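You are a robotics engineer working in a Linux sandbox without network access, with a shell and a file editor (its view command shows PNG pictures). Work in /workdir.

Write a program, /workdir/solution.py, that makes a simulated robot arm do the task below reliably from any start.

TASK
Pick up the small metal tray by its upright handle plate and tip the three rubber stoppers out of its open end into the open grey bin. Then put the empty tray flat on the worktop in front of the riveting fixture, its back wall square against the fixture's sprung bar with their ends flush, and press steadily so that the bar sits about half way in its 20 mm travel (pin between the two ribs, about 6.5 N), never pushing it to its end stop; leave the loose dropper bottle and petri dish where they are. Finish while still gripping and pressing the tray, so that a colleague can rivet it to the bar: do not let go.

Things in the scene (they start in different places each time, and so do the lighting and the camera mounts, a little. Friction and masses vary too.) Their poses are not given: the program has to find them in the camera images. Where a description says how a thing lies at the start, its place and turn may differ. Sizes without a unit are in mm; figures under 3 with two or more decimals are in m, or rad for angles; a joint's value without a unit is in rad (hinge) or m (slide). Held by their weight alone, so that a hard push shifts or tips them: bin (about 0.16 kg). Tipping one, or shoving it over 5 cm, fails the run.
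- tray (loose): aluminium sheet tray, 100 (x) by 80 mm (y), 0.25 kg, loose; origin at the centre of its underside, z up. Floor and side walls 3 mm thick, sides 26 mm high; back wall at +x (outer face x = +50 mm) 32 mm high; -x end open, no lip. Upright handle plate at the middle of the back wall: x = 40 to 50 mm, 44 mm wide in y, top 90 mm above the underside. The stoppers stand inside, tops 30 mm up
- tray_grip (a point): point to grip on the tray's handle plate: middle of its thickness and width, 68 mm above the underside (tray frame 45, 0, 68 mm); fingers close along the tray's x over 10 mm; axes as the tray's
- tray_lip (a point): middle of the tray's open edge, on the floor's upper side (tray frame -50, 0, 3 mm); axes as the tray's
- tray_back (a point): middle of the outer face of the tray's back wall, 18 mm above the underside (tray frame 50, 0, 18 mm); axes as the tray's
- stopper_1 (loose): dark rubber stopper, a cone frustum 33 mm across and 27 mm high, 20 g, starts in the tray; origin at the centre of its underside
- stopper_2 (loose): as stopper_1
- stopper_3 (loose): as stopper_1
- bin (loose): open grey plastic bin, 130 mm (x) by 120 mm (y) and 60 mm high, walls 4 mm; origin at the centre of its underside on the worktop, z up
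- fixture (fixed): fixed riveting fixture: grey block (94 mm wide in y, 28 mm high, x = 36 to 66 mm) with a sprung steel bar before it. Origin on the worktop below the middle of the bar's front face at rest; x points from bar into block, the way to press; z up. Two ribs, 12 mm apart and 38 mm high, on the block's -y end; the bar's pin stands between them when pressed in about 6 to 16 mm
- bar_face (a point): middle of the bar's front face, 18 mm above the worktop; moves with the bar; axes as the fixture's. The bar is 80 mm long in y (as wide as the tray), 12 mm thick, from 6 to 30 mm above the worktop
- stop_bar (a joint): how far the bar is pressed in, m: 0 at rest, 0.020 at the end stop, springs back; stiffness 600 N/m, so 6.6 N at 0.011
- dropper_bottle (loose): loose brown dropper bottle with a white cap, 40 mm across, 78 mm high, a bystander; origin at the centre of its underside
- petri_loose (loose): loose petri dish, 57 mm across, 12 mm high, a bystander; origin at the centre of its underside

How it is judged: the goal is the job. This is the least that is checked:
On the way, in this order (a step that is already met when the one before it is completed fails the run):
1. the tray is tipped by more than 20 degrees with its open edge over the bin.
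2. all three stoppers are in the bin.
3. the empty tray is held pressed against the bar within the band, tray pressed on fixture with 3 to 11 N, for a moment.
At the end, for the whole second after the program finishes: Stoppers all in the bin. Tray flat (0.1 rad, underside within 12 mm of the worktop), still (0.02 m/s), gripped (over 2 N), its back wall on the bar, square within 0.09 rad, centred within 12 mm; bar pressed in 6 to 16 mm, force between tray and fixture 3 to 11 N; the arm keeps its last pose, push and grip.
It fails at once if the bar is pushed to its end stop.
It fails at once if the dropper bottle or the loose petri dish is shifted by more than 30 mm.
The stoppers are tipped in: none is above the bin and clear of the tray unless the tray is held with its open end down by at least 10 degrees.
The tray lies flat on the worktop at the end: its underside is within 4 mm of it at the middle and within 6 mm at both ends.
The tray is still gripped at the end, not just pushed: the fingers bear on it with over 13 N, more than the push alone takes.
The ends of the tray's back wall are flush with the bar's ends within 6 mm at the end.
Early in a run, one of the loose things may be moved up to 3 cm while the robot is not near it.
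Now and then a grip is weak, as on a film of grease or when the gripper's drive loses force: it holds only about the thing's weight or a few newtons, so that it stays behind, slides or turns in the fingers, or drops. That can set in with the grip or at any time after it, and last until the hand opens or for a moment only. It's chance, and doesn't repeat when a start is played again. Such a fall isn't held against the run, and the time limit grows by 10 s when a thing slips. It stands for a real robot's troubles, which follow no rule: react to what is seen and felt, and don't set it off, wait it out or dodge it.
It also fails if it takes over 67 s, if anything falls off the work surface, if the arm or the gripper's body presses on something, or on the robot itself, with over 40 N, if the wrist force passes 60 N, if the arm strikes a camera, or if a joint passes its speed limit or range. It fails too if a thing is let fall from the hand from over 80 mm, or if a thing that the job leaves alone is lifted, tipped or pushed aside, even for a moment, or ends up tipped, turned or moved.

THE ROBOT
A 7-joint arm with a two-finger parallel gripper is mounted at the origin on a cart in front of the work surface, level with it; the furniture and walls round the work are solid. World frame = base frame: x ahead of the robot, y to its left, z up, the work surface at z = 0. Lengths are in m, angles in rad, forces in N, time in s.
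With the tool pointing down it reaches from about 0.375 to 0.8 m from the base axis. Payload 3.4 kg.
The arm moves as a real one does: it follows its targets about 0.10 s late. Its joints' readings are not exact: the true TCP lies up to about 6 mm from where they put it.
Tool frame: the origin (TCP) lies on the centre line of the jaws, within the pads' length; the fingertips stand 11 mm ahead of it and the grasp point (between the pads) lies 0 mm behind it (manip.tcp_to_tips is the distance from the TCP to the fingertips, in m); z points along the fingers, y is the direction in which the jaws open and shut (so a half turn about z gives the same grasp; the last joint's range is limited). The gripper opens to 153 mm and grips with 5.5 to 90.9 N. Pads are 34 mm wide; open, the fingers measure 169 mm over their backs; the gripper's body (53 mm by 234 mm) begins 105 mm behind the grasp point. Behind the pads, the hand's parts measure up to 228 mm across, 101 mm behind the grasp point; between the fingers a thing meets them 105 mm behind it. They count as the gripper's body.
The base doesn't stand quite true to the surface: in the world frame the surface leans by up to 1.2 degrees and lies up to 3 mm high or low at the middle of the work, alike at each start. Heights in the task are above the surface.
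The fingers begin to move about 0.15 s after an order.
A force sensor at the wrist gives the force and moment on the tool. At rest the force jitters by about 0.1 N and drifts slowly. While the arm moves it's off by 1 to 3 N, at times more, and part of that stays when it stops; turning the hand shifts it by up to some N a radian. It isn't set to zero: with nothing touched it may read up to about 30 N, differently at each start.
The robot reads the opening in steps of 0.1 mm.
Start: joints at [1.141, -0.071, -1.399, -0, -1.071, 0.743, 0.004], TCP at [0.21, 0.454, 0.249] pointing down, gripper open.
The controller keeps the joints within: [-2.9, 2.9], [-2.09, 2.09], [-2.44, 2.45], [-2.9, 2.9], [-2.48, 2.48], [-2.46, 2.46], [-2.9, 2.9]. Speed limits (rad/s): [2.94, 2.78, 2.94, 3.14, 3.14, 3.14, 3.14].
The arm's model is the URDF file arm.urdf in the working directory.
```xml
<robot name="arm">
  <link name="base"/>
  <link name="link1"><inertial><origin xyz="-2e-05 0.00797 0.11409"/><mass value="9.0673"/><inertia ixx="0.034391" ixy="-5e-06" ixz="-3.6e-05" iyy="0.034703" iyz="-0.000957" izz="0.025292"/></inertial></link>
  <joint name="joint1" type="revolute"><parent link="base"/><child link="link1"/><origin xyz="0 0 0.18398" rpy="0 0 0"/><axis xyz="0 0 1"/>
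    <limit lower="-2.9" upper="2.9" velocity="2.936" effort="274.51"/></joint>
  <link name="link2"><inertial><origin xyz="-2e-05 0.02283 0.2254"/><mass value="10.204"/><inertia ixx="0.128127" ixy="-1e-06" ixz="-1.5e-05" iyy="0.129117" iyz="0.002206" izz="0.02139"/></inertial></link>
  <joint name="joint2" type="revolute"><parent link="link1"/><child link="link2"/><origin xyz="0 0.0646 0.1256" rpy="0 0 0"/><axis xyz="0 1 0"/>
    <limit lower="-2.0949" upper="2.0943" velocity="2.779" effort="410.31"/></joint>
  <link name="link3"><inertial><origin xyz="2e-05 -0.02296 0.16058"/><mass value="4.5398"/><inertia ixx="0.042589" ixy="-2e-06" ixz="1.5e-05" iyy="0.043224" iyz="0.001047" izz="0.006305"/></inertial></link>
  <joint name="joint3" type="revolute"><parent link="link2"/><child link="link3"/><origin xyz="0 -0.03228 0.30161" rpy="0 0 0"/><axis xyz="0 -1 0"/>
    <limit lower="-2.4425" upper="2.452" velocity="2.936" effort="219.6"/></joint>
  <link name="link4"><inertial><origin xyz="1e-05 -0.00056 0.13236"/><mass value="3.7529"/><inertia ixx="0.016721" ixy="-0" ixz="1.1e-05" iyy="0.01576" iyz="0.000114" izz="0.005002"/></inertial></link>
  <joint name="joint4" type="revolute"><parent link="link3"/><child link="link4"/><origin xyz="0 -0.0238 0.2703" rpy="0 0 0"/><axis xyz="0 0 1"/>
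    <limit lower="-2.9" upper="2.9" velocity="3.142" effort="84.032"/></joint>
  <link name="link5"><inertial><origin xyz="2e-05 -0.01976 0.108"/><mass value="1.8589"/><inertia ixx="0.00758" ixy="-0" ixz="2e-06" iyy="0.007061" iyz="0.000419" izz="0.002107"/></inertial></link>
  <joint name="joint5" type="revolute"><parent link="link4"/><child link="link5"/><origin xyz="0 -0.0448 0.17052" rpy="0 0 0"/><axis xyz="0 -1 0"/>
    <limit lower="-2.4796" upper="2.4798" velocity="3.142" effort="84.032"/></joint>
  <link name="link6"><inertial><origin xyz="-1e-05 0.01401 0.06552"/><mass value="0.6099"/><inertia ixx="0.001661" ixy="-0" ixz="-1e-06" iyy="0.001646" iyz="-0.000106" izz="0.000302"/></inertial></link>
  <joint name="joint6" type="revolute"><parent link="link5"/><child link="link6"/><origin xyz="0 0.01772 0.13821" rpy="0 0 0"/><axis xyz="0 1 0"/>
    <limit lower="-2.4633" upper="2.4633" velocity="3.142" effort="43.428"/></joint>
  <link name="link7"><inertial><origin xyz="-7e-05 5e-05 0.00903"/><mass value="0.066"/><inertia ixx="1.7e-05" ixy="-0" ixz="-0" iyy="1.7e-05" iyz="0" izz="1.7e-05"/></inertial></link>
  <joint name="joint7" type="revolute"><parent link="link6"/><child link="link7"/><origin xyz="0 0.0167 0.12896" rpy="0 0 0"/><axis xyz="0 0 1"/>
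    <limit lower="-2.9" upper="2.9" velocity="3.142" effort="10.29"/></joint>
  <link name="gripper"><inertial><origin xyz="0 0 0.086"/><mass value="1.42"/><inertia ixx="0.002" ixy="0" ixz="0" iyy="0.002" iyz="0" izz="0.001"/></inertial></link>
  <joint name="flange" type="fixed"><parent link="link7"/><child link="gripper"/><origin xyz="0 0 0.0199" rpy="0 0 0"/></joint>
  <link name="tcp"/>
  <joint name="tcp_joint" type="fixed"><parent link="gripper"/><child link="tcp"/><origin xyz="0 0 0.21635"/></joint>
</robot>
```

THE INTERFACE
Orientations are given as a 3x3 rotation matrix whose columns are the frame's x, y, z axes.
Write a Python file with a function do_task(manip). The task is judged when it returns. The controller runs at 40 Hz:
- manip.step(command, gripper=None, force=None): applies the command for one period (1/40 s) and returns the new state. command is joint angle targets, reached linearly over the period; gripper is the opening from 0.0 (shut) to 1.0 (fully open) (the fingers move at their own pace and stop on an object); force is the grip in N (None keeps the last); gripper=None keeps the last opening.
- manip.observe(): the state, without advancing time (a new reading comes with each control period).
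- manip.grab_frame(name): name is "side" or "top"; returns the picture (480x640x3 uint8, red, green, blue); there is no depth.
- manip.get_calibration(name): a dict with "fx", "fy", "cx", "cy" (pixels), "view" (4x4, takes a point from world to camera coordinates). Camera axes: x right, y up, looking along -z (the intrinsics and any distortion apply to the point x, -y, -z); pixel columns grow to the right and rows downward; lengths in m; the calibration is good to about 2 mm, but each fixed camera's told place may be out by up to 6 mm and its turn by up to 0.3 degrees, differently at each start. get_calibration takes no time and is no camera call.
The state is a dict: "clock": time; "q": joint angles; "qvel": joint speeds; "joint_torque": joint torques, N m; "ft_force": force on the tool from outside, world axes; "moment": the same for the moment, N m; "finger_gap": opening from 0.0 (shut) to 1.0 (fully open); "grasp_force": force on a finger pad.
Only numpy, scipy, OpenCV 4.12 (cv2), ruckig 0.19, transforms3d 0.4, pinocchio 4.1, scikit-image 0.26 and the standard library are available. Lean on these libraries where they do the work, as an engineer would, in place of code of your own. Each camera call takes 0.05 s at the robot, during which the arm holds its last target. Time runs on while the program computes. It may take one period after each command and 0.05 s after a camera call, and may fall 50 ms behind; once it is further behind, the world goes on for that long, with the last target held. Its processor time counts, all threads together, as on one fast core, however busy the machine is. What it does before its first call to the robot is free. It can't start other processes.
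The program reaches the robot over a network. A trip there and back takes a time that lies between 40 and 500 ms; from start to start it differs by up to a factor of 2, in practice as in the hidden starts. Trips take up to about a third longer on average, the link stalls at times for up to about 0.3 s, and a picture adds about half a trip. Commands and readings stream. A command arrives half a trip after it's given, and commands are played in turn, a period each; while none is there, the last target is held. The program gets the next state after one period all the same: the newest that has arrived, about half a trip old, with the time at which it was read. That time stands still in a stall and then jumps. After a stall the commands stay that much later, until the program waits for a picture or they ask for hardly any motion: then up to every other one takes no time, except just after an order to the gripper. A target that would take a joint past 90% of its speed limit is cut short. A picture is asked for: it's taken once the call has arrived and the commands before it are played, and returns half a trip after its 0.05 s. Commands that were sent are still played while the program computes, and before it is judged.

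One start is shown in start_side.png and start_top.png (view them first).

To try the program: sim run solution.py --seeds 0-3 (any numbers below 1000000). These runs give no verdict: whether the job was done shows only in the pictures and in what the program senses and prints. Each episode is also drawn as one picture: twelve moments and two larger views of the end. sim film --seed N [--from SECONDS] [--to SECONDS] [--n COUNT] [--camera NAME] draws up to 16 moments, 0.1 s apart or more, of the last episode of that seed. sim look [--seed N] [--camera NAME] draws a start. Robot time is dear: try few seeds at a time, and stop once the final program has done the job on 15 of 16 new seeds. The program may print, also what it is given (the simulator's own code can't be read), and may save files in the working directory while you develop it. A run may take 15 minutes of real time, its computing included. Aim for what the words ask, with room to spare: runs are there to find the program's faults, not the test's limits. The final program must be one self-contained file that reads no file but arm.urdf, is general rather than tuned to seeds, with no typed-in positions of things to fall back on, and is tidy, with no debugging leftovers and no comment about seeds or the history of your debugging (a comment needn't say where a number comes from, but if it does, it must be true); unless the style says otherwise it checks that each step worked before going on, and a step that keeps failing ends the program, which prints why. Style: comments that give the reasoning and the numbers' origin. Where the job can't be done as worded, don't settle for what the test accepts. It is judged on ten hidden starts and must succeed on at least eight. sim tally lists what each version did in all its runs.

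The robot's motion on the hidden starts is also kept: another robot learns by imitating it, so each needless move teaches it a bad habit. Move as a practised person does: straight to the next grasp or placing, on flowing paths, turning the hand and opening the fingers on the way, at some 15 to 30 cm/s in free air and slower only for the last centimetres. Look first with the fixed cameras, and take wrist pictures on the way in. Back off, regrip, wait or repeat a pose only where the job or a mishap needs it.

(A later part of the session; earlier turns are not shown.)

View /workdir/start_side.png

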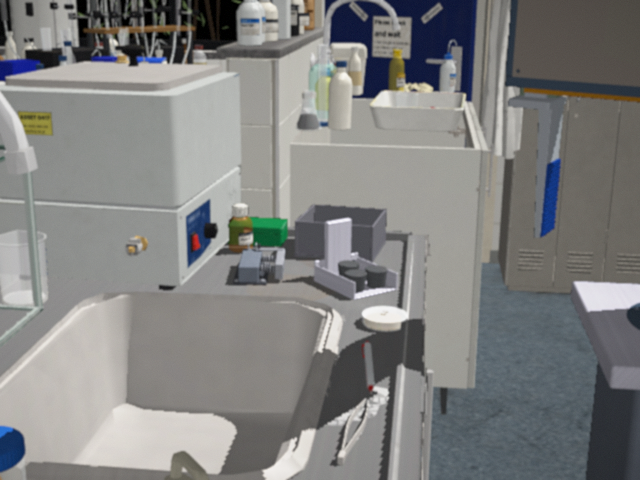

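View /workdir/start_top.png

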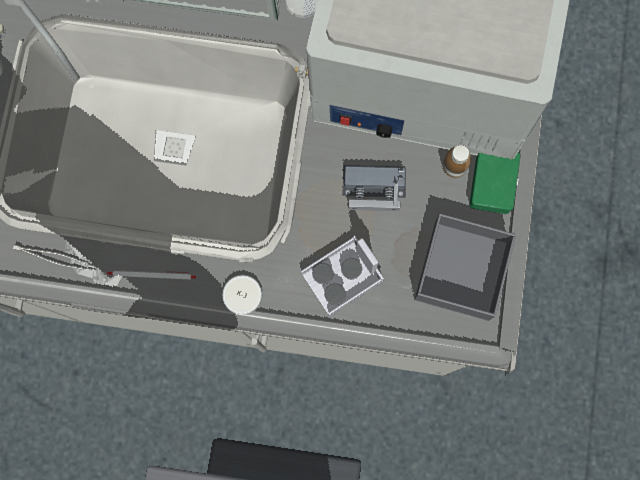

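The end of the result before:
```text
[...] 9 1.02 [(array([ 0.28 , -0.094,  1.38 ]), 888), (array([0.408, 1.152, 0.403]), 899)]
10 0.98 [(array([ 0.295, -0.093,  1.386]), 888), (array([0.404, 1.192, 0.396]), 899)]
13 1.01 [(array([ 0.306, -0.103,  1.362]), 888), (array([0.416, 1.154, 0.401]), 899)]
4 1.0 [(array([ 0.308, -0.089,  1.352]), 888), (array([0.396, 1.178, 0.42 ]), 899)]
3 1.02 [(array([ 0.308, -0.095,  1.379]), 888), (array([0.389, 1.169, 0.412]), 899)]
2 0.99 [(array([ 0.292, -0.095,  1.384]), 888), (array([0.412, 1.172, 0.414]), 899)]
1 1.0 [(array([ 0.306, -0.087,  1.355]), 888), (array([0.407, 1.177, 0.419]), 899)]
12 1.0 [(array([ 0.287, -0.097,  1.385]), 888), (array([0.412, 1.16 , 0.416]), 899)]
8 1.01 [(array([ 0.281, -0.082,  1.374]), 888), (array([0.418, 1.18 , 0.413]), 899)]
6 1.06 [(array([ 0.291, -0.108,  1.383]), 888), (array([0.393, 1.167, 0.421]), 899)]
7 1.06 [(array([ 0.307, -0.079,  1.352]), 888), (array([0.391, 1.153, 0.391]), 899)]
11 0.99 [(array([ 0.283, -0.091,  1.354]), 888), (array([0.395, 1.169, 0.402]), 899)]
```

```bash
cd /workdir; cat > util.py <<'E'
import pickle,cv2,numpy as np
def load(s): return pickle.load(open(f'data/s{s}.pkl','rb'))
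def proj(cal,P):
    P=np.asarray(P,float);c=P@cal['view'][:3,:3].T+cal['view'][:3,3]
    return np.stack([cal['cx']+cal['fx']*c[...,0]/-c[...,2],cal['cy']-cal['fy']*c[...,1]/-c[...,2]],-1)
def back(cal,u,v,z):
    T=np.linalg.inv(cal['view']);d=T[:3,:3]@np.array([(u-cal['cx'])/cal['fx'],-(v-cal['cy'])/cal['fy'],-1])
    return T[:3,3]+d*(z-T[2,3])/d[2]
def ortho(img,cal,z,x0,x1,y0,y1,res):
    X,Y=np.meshgrid(np.arange(x1,x0,-res),np.arange(y1,y0,-res),indexing='ij')
    uv=proj(cal,np.stack([X,Y,X*0+z],-1)).astype(np.float32)
    return cv2.remap(img,uv[...,0],uv[...,1],cv2.INTER_CUBIC)
E
python - <<'E'
from util import *
d=load(3)
o=ortho(d['top'],d['top_cal'],0,0.25,0.85,-0.4,0.2,0.0005)[...,::-1].copy()
for x in np.arange(.3,.85,.1):
    r=int((.85-x)/.0005);cv2.line(o,(0,r),(1200,r),(0,255,255),1);cv2.putText(o,f'{x:.1f}',(0,r),0,.6,(0,255,255))
for y in np.arange(-.3,.2,.1):
    r=int((.2-y)/.0005);cv2.line(o,(r,0),(r,1200),(0,255,255),1);cv2.putText(o,f'{y:.1f}',(r,15),0,.6,(0,255,255))
cv2.imwrite('m.png',o)
ims=[]
for s in (3,0,5,8):
    d=load(s);ims.append(cv2.resize(d['side'][180:360,190:450,::-1],None,fx=3.6,fy=3.6,interpolation=cv2.INTER_CUBIC))
cv2.imwrite('m2.png',np.vstack([np.hstack(ims[:2]),np.hstack(ims[2:])]))
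E
```

View /workdir/m.png

View /workdir/m2.png

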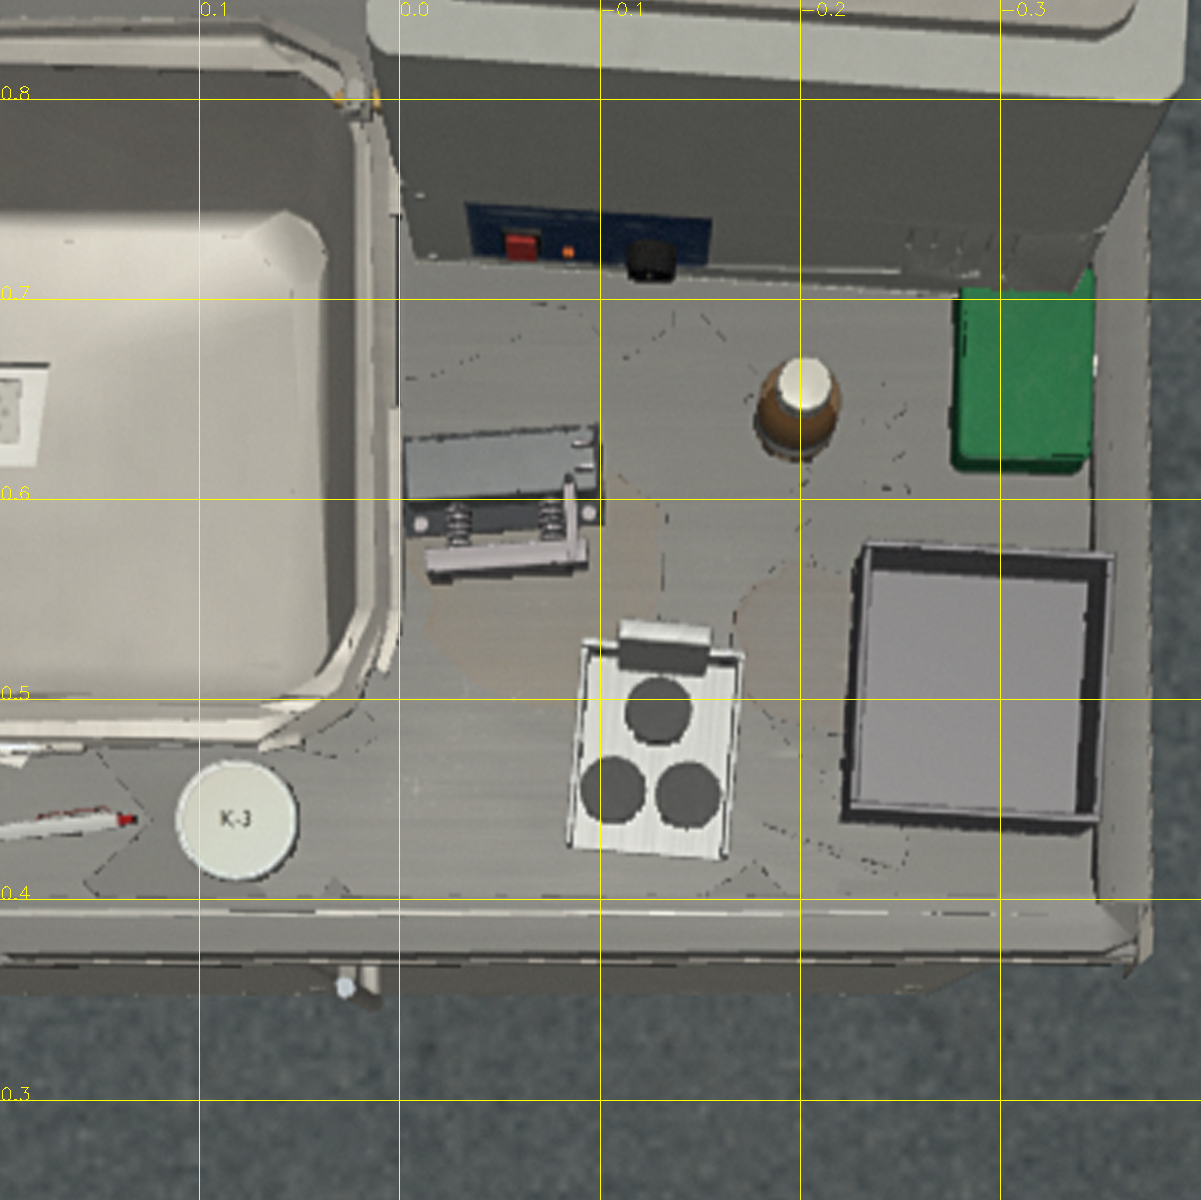

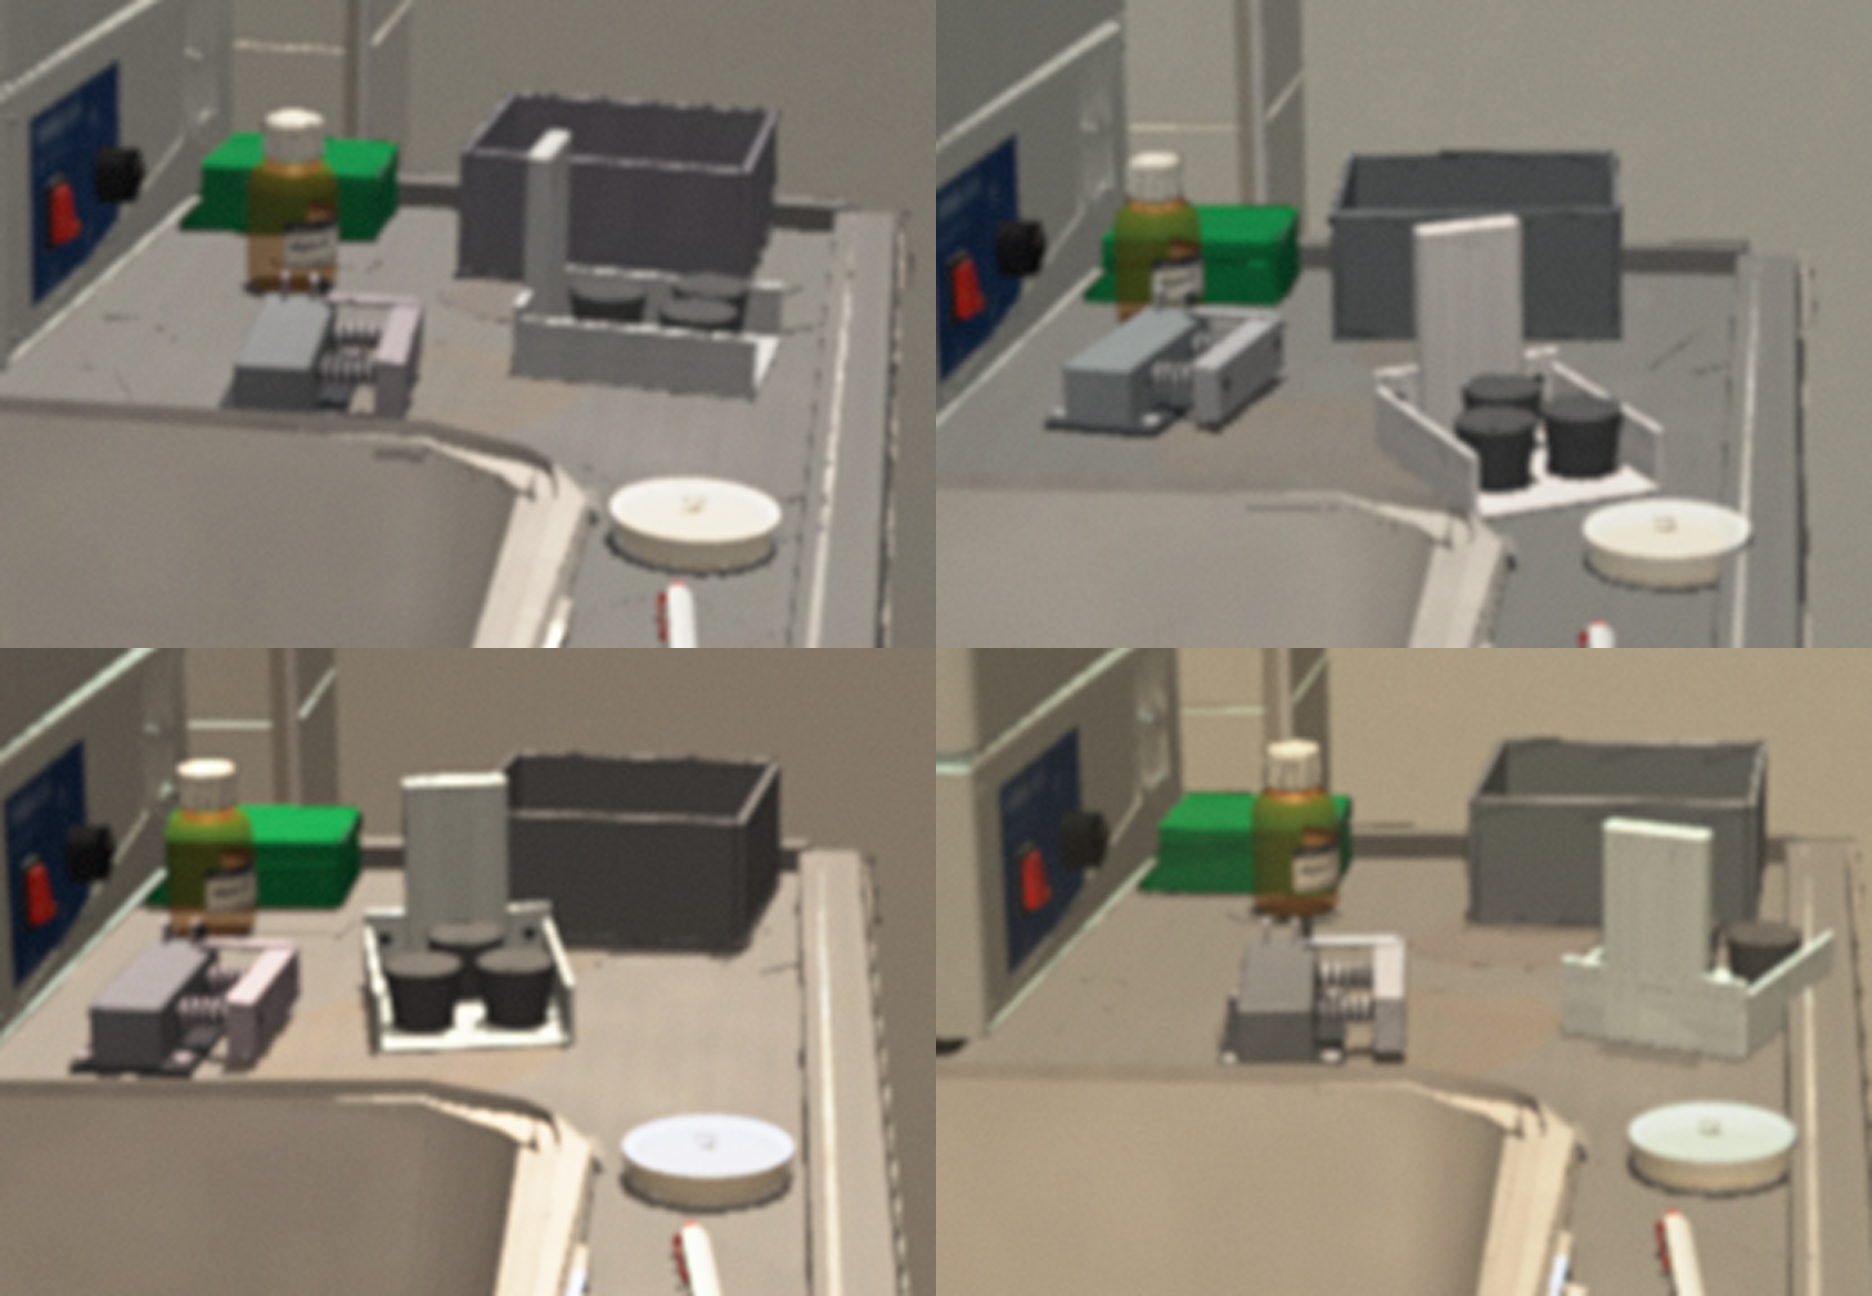

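```bash
cd /workdir; python - <<'E'
from util import *
ims=[]
for s in range(12):
    d=load(s)
    o=ortho(d['top'],d['top_cal'],0.03,0.50,0.75,-0.2,0.03,0.0005)[...,::-1].copy()
    for x in np.arange(.55,.75,.05):
        r=int((.75-x)/.0005);cv2.line(o,(0,r),(30,r),(0,255,255),1);cv2.putText(o,f'{x:.2f}',(0,r),0,.5,(0,255,255))
    ims.append(o)
cv2.imwrite('m.png',np.vstack([np.hstack(ims[i*4:i*4+4]) for i in range(3)]))
d=load(3)
a=cv2.resize(d['side'][0:360,0:360,::-1],None,fx=2.6,fy=2.6,interpolation=cv2.INTER_CUBIC)
b=cv2.resize(d['top'][0:360,220:580,::-1],None,fx=2.6,fy=2.6,interpolation=cv2.INTER_CUBIC)
cv2.imwrite('m2.png',np.hstack([a,b]))
E
```

View /workdir/m.png

View /workdir/m2.png

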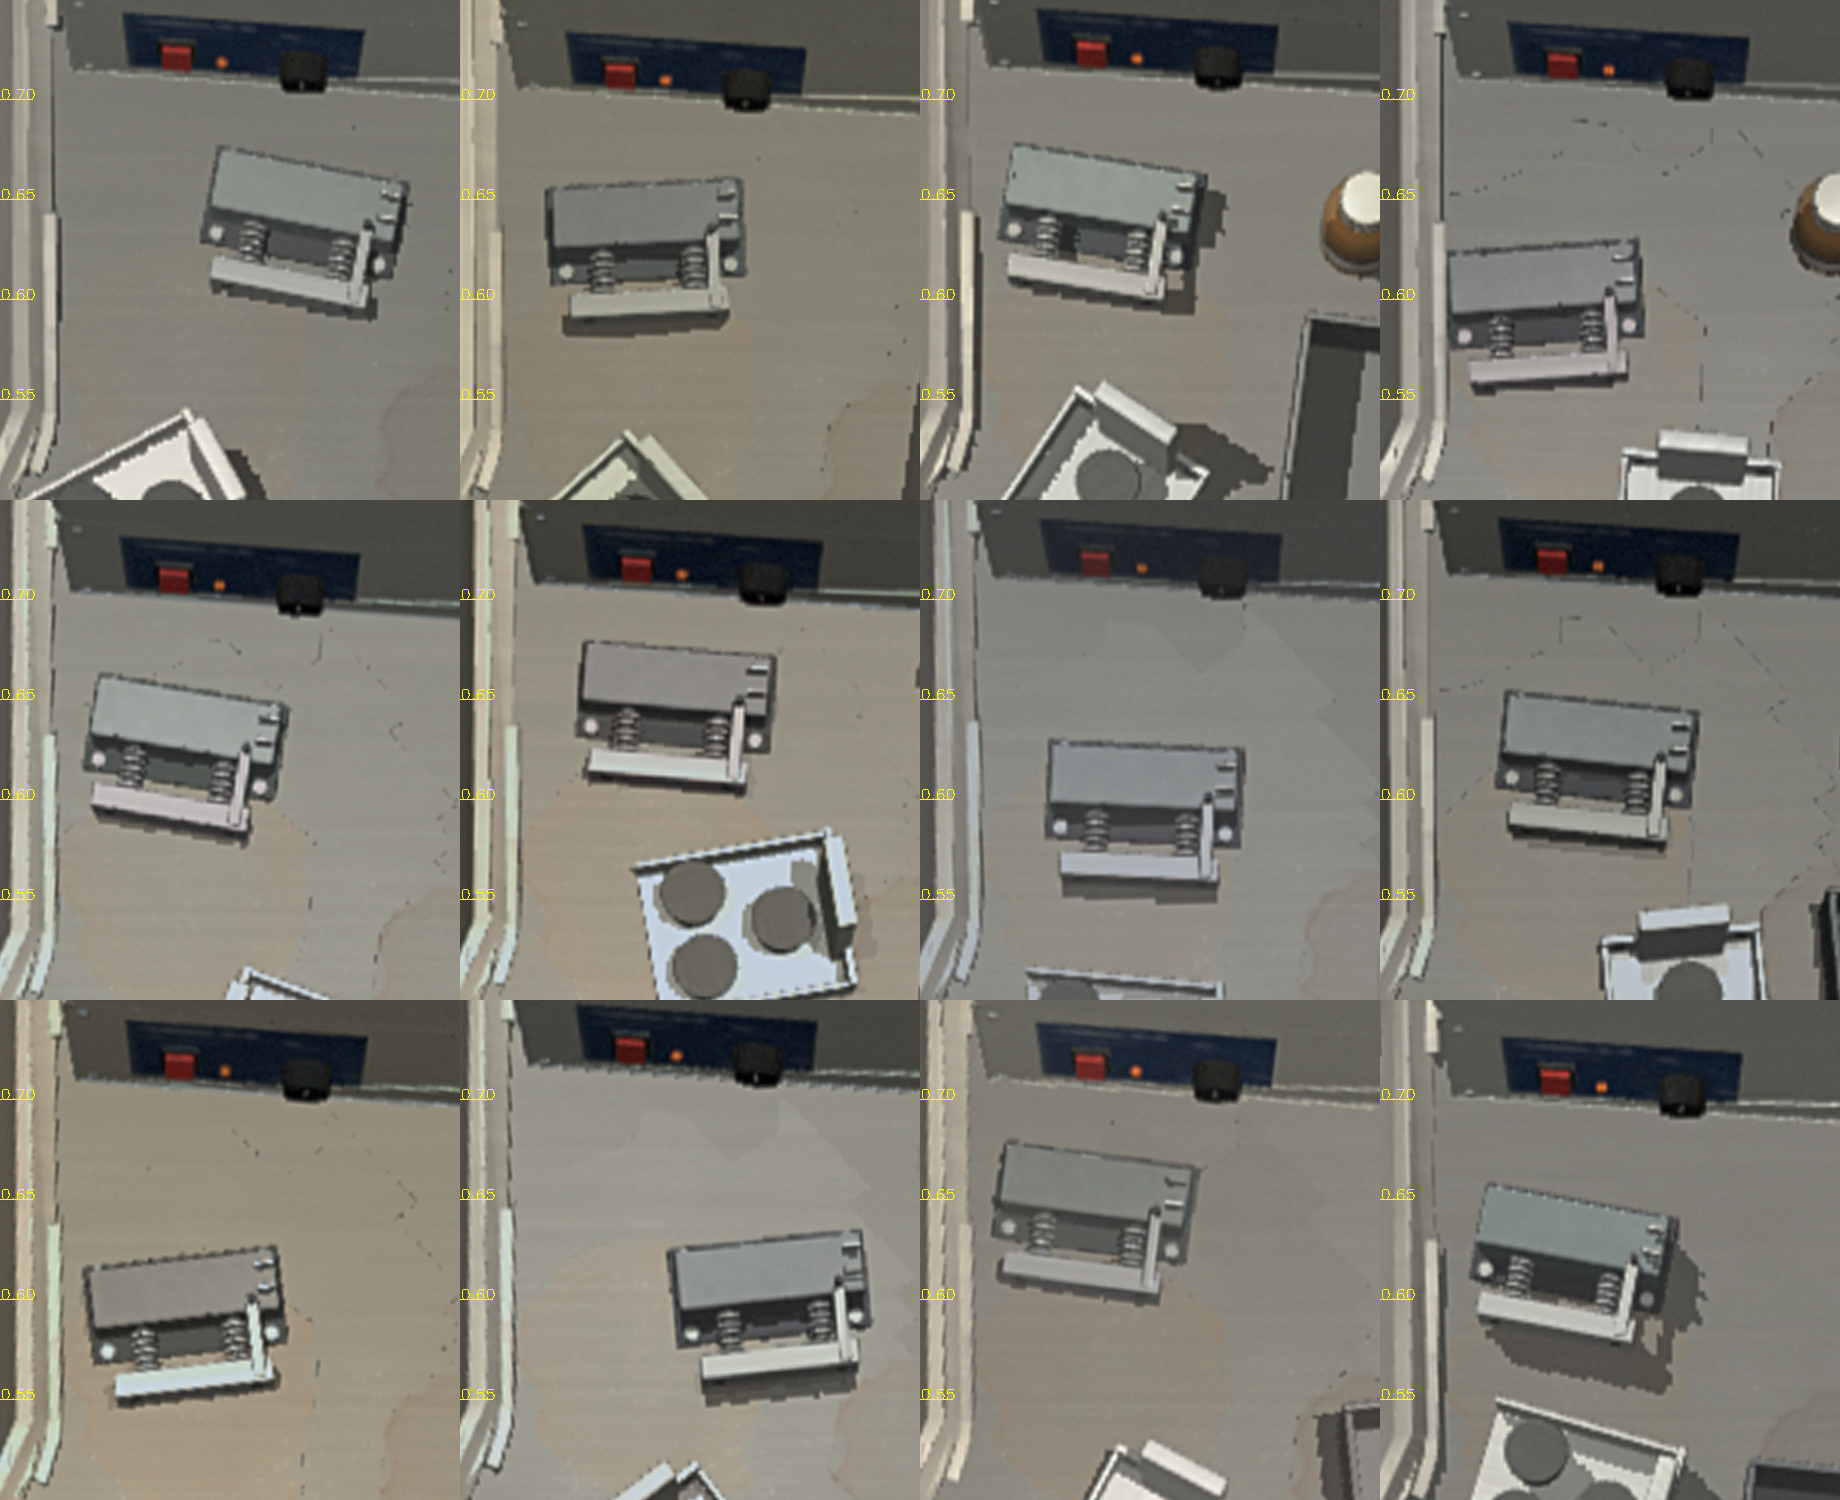

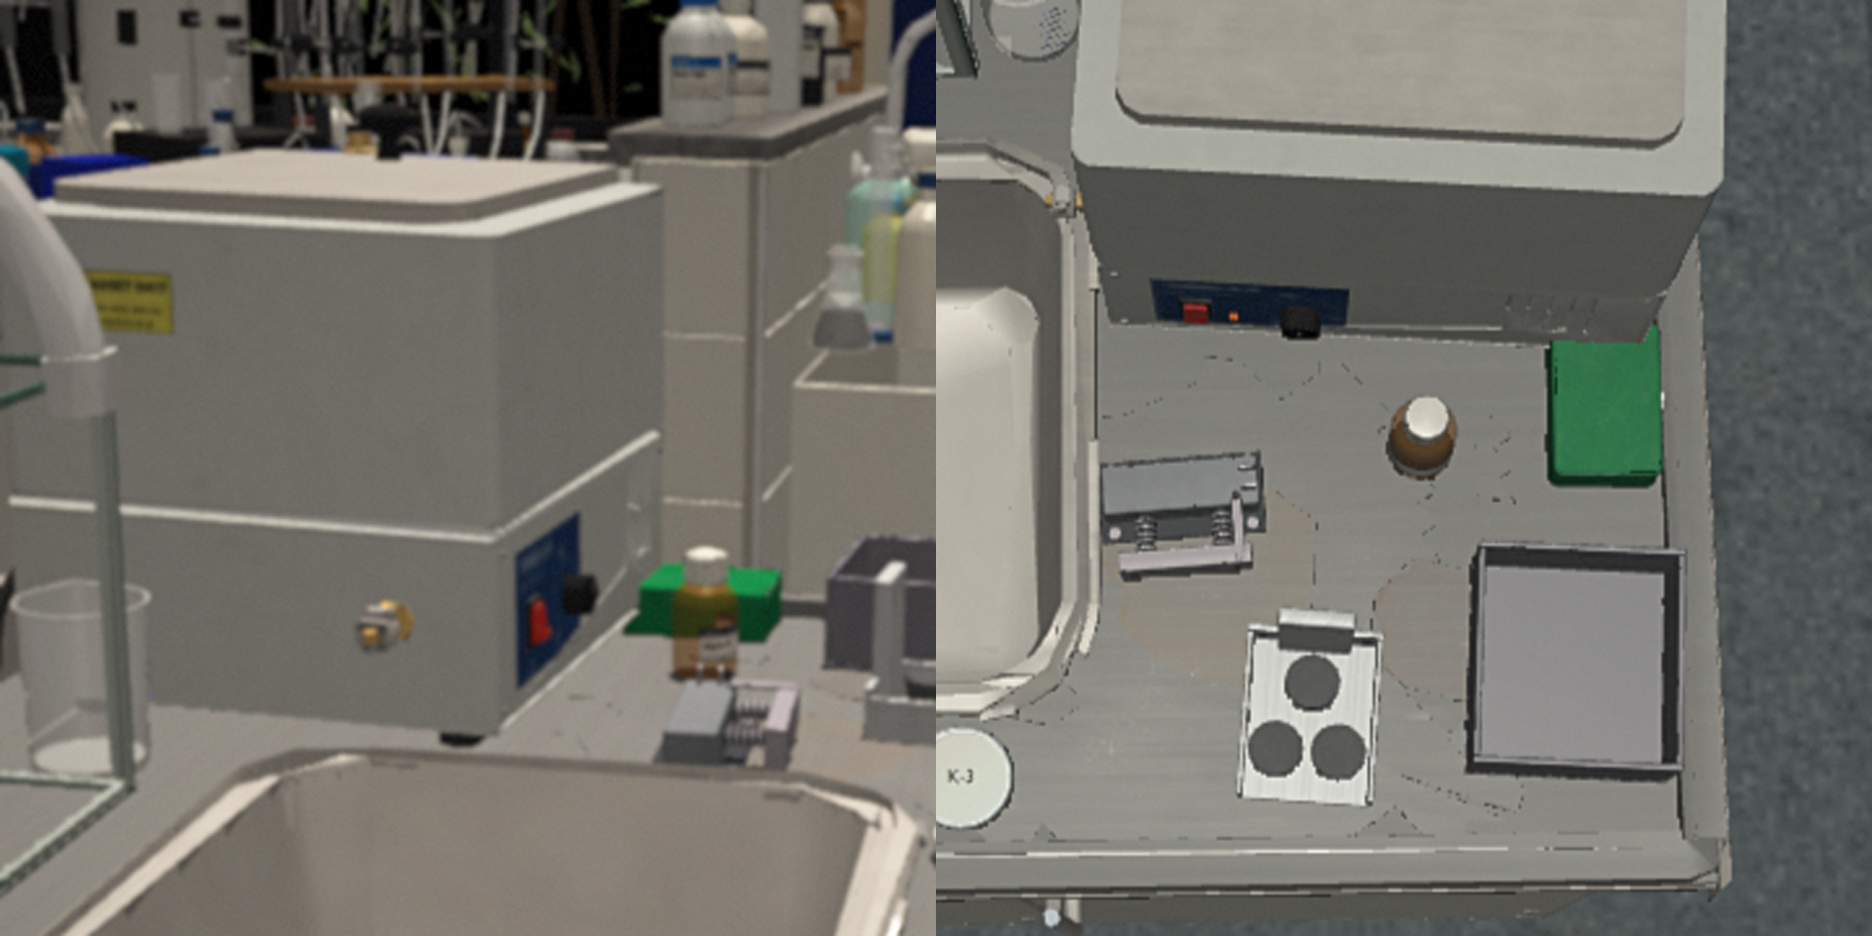

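```bash
cd /workdir; python - <<'E'
from util import *
from scipy.optimize import least_squares
d=load(3)
for name,s,t in [('top near',(497,238),(1080,163)),('top far',(660,188),(1712,196)),('bot near',(500,730),(1110,322))]:
    s=np.array(s)/2.6;t=(np.array(t)-[936,0])/2.6+[220,0]
    r=least_squares(lambda P:np.r_[proj(d['side_cal'],P)-s,proj(d['top_cal'],P)-t],[.7,0,.1]);print(name,r.x.round(3),r.fun.round(1))
import pinocchio as pin
m=pin.buildModelFromUrdf('arm.urdf');D=m.createData();pin.framesForwardKinematics(m,D,np.array([1.141, -0.071, -1.399, -0, -1.071, 0.743, 0.004]));print(D.oMf[m.getFrameId('tcp')])
E
for s in $(seq 24 63); do for c in top; do p=$(sim look --seed $s --camera $c | awk '{print $2}'); mv $p looks/${c}_$s.png; done; done
python -c "
import cv2,numpy as np
ims=[cv2.imread(f'looks/top_{s}.png')[110:370,230:540] for s in range(16,64)]
cv2.imwrite('m.png',cv2.resize(np.vstack([np.hstack(ims[i*8:i*8+8]) for i in range(6)]),None,fx=.8,fy=.8,interpolation=cv2.INTER_AREA))"
```

View /workdir/m.png

```text
top near [ 0.719 -0.011  0.283] [ 0.1  0.1 -0.  -0.1]
top far [ 0.697 -0.324  0.286] [ 1.   0.4 -0.2 -0.8]
bot near [ 0.715 -0.009  0.018] [-0.2 -0.1  0.   0.3]
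  R =
   -0.420318    -0.907377 -0.000169735
   -0.907377     0.420319 -0.000370299
 0.000407343 -1.62938e-06           -1
  p = 0.209952 0.453571 0.249379
```

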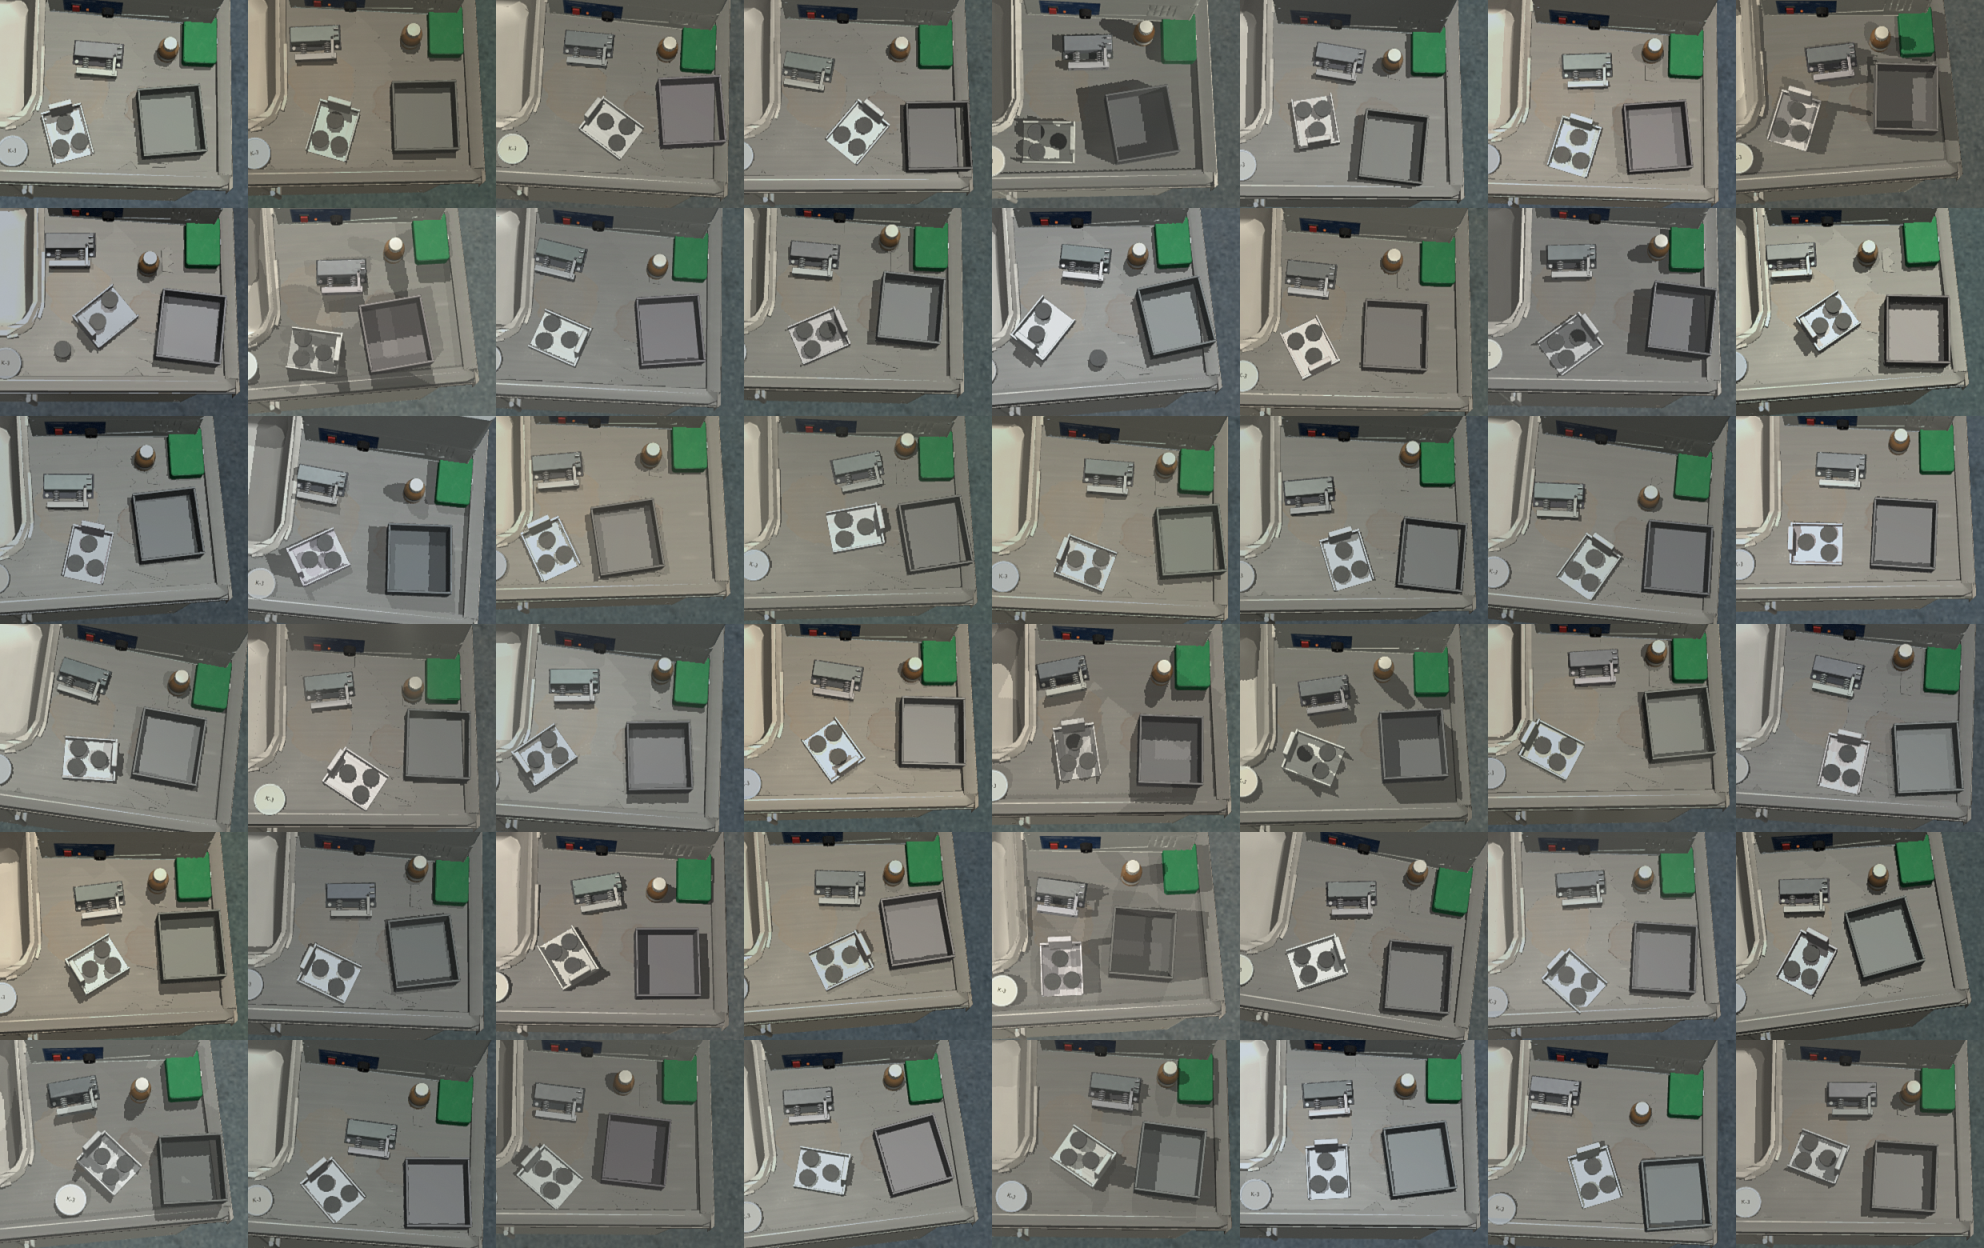

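```bash
cd /workdir; for s in 24 28 56; do p=$(sim look --seed $s --camera side | awk '{print $2}'); mv $p looks/side_$s.png; done
python -c "
import cv2,numpy as np
R=lambda a:cv2.resize(a,None,fx=2.4,fy=2.4,interpolation=cv2.INTER_CUBIC)
S=(24,28,56,20)
cv2.imwrite('m.png',np.vstack([np.hstack([R(cv2.imread(f'looks/top_{s}.png')[170:370,230:430]) for s in S]),np.hstack([R(cv2.imread(f'looks/side_{s}.png')[180:380,240:440]) for s in S])]))"
```

View /workdir/m.png

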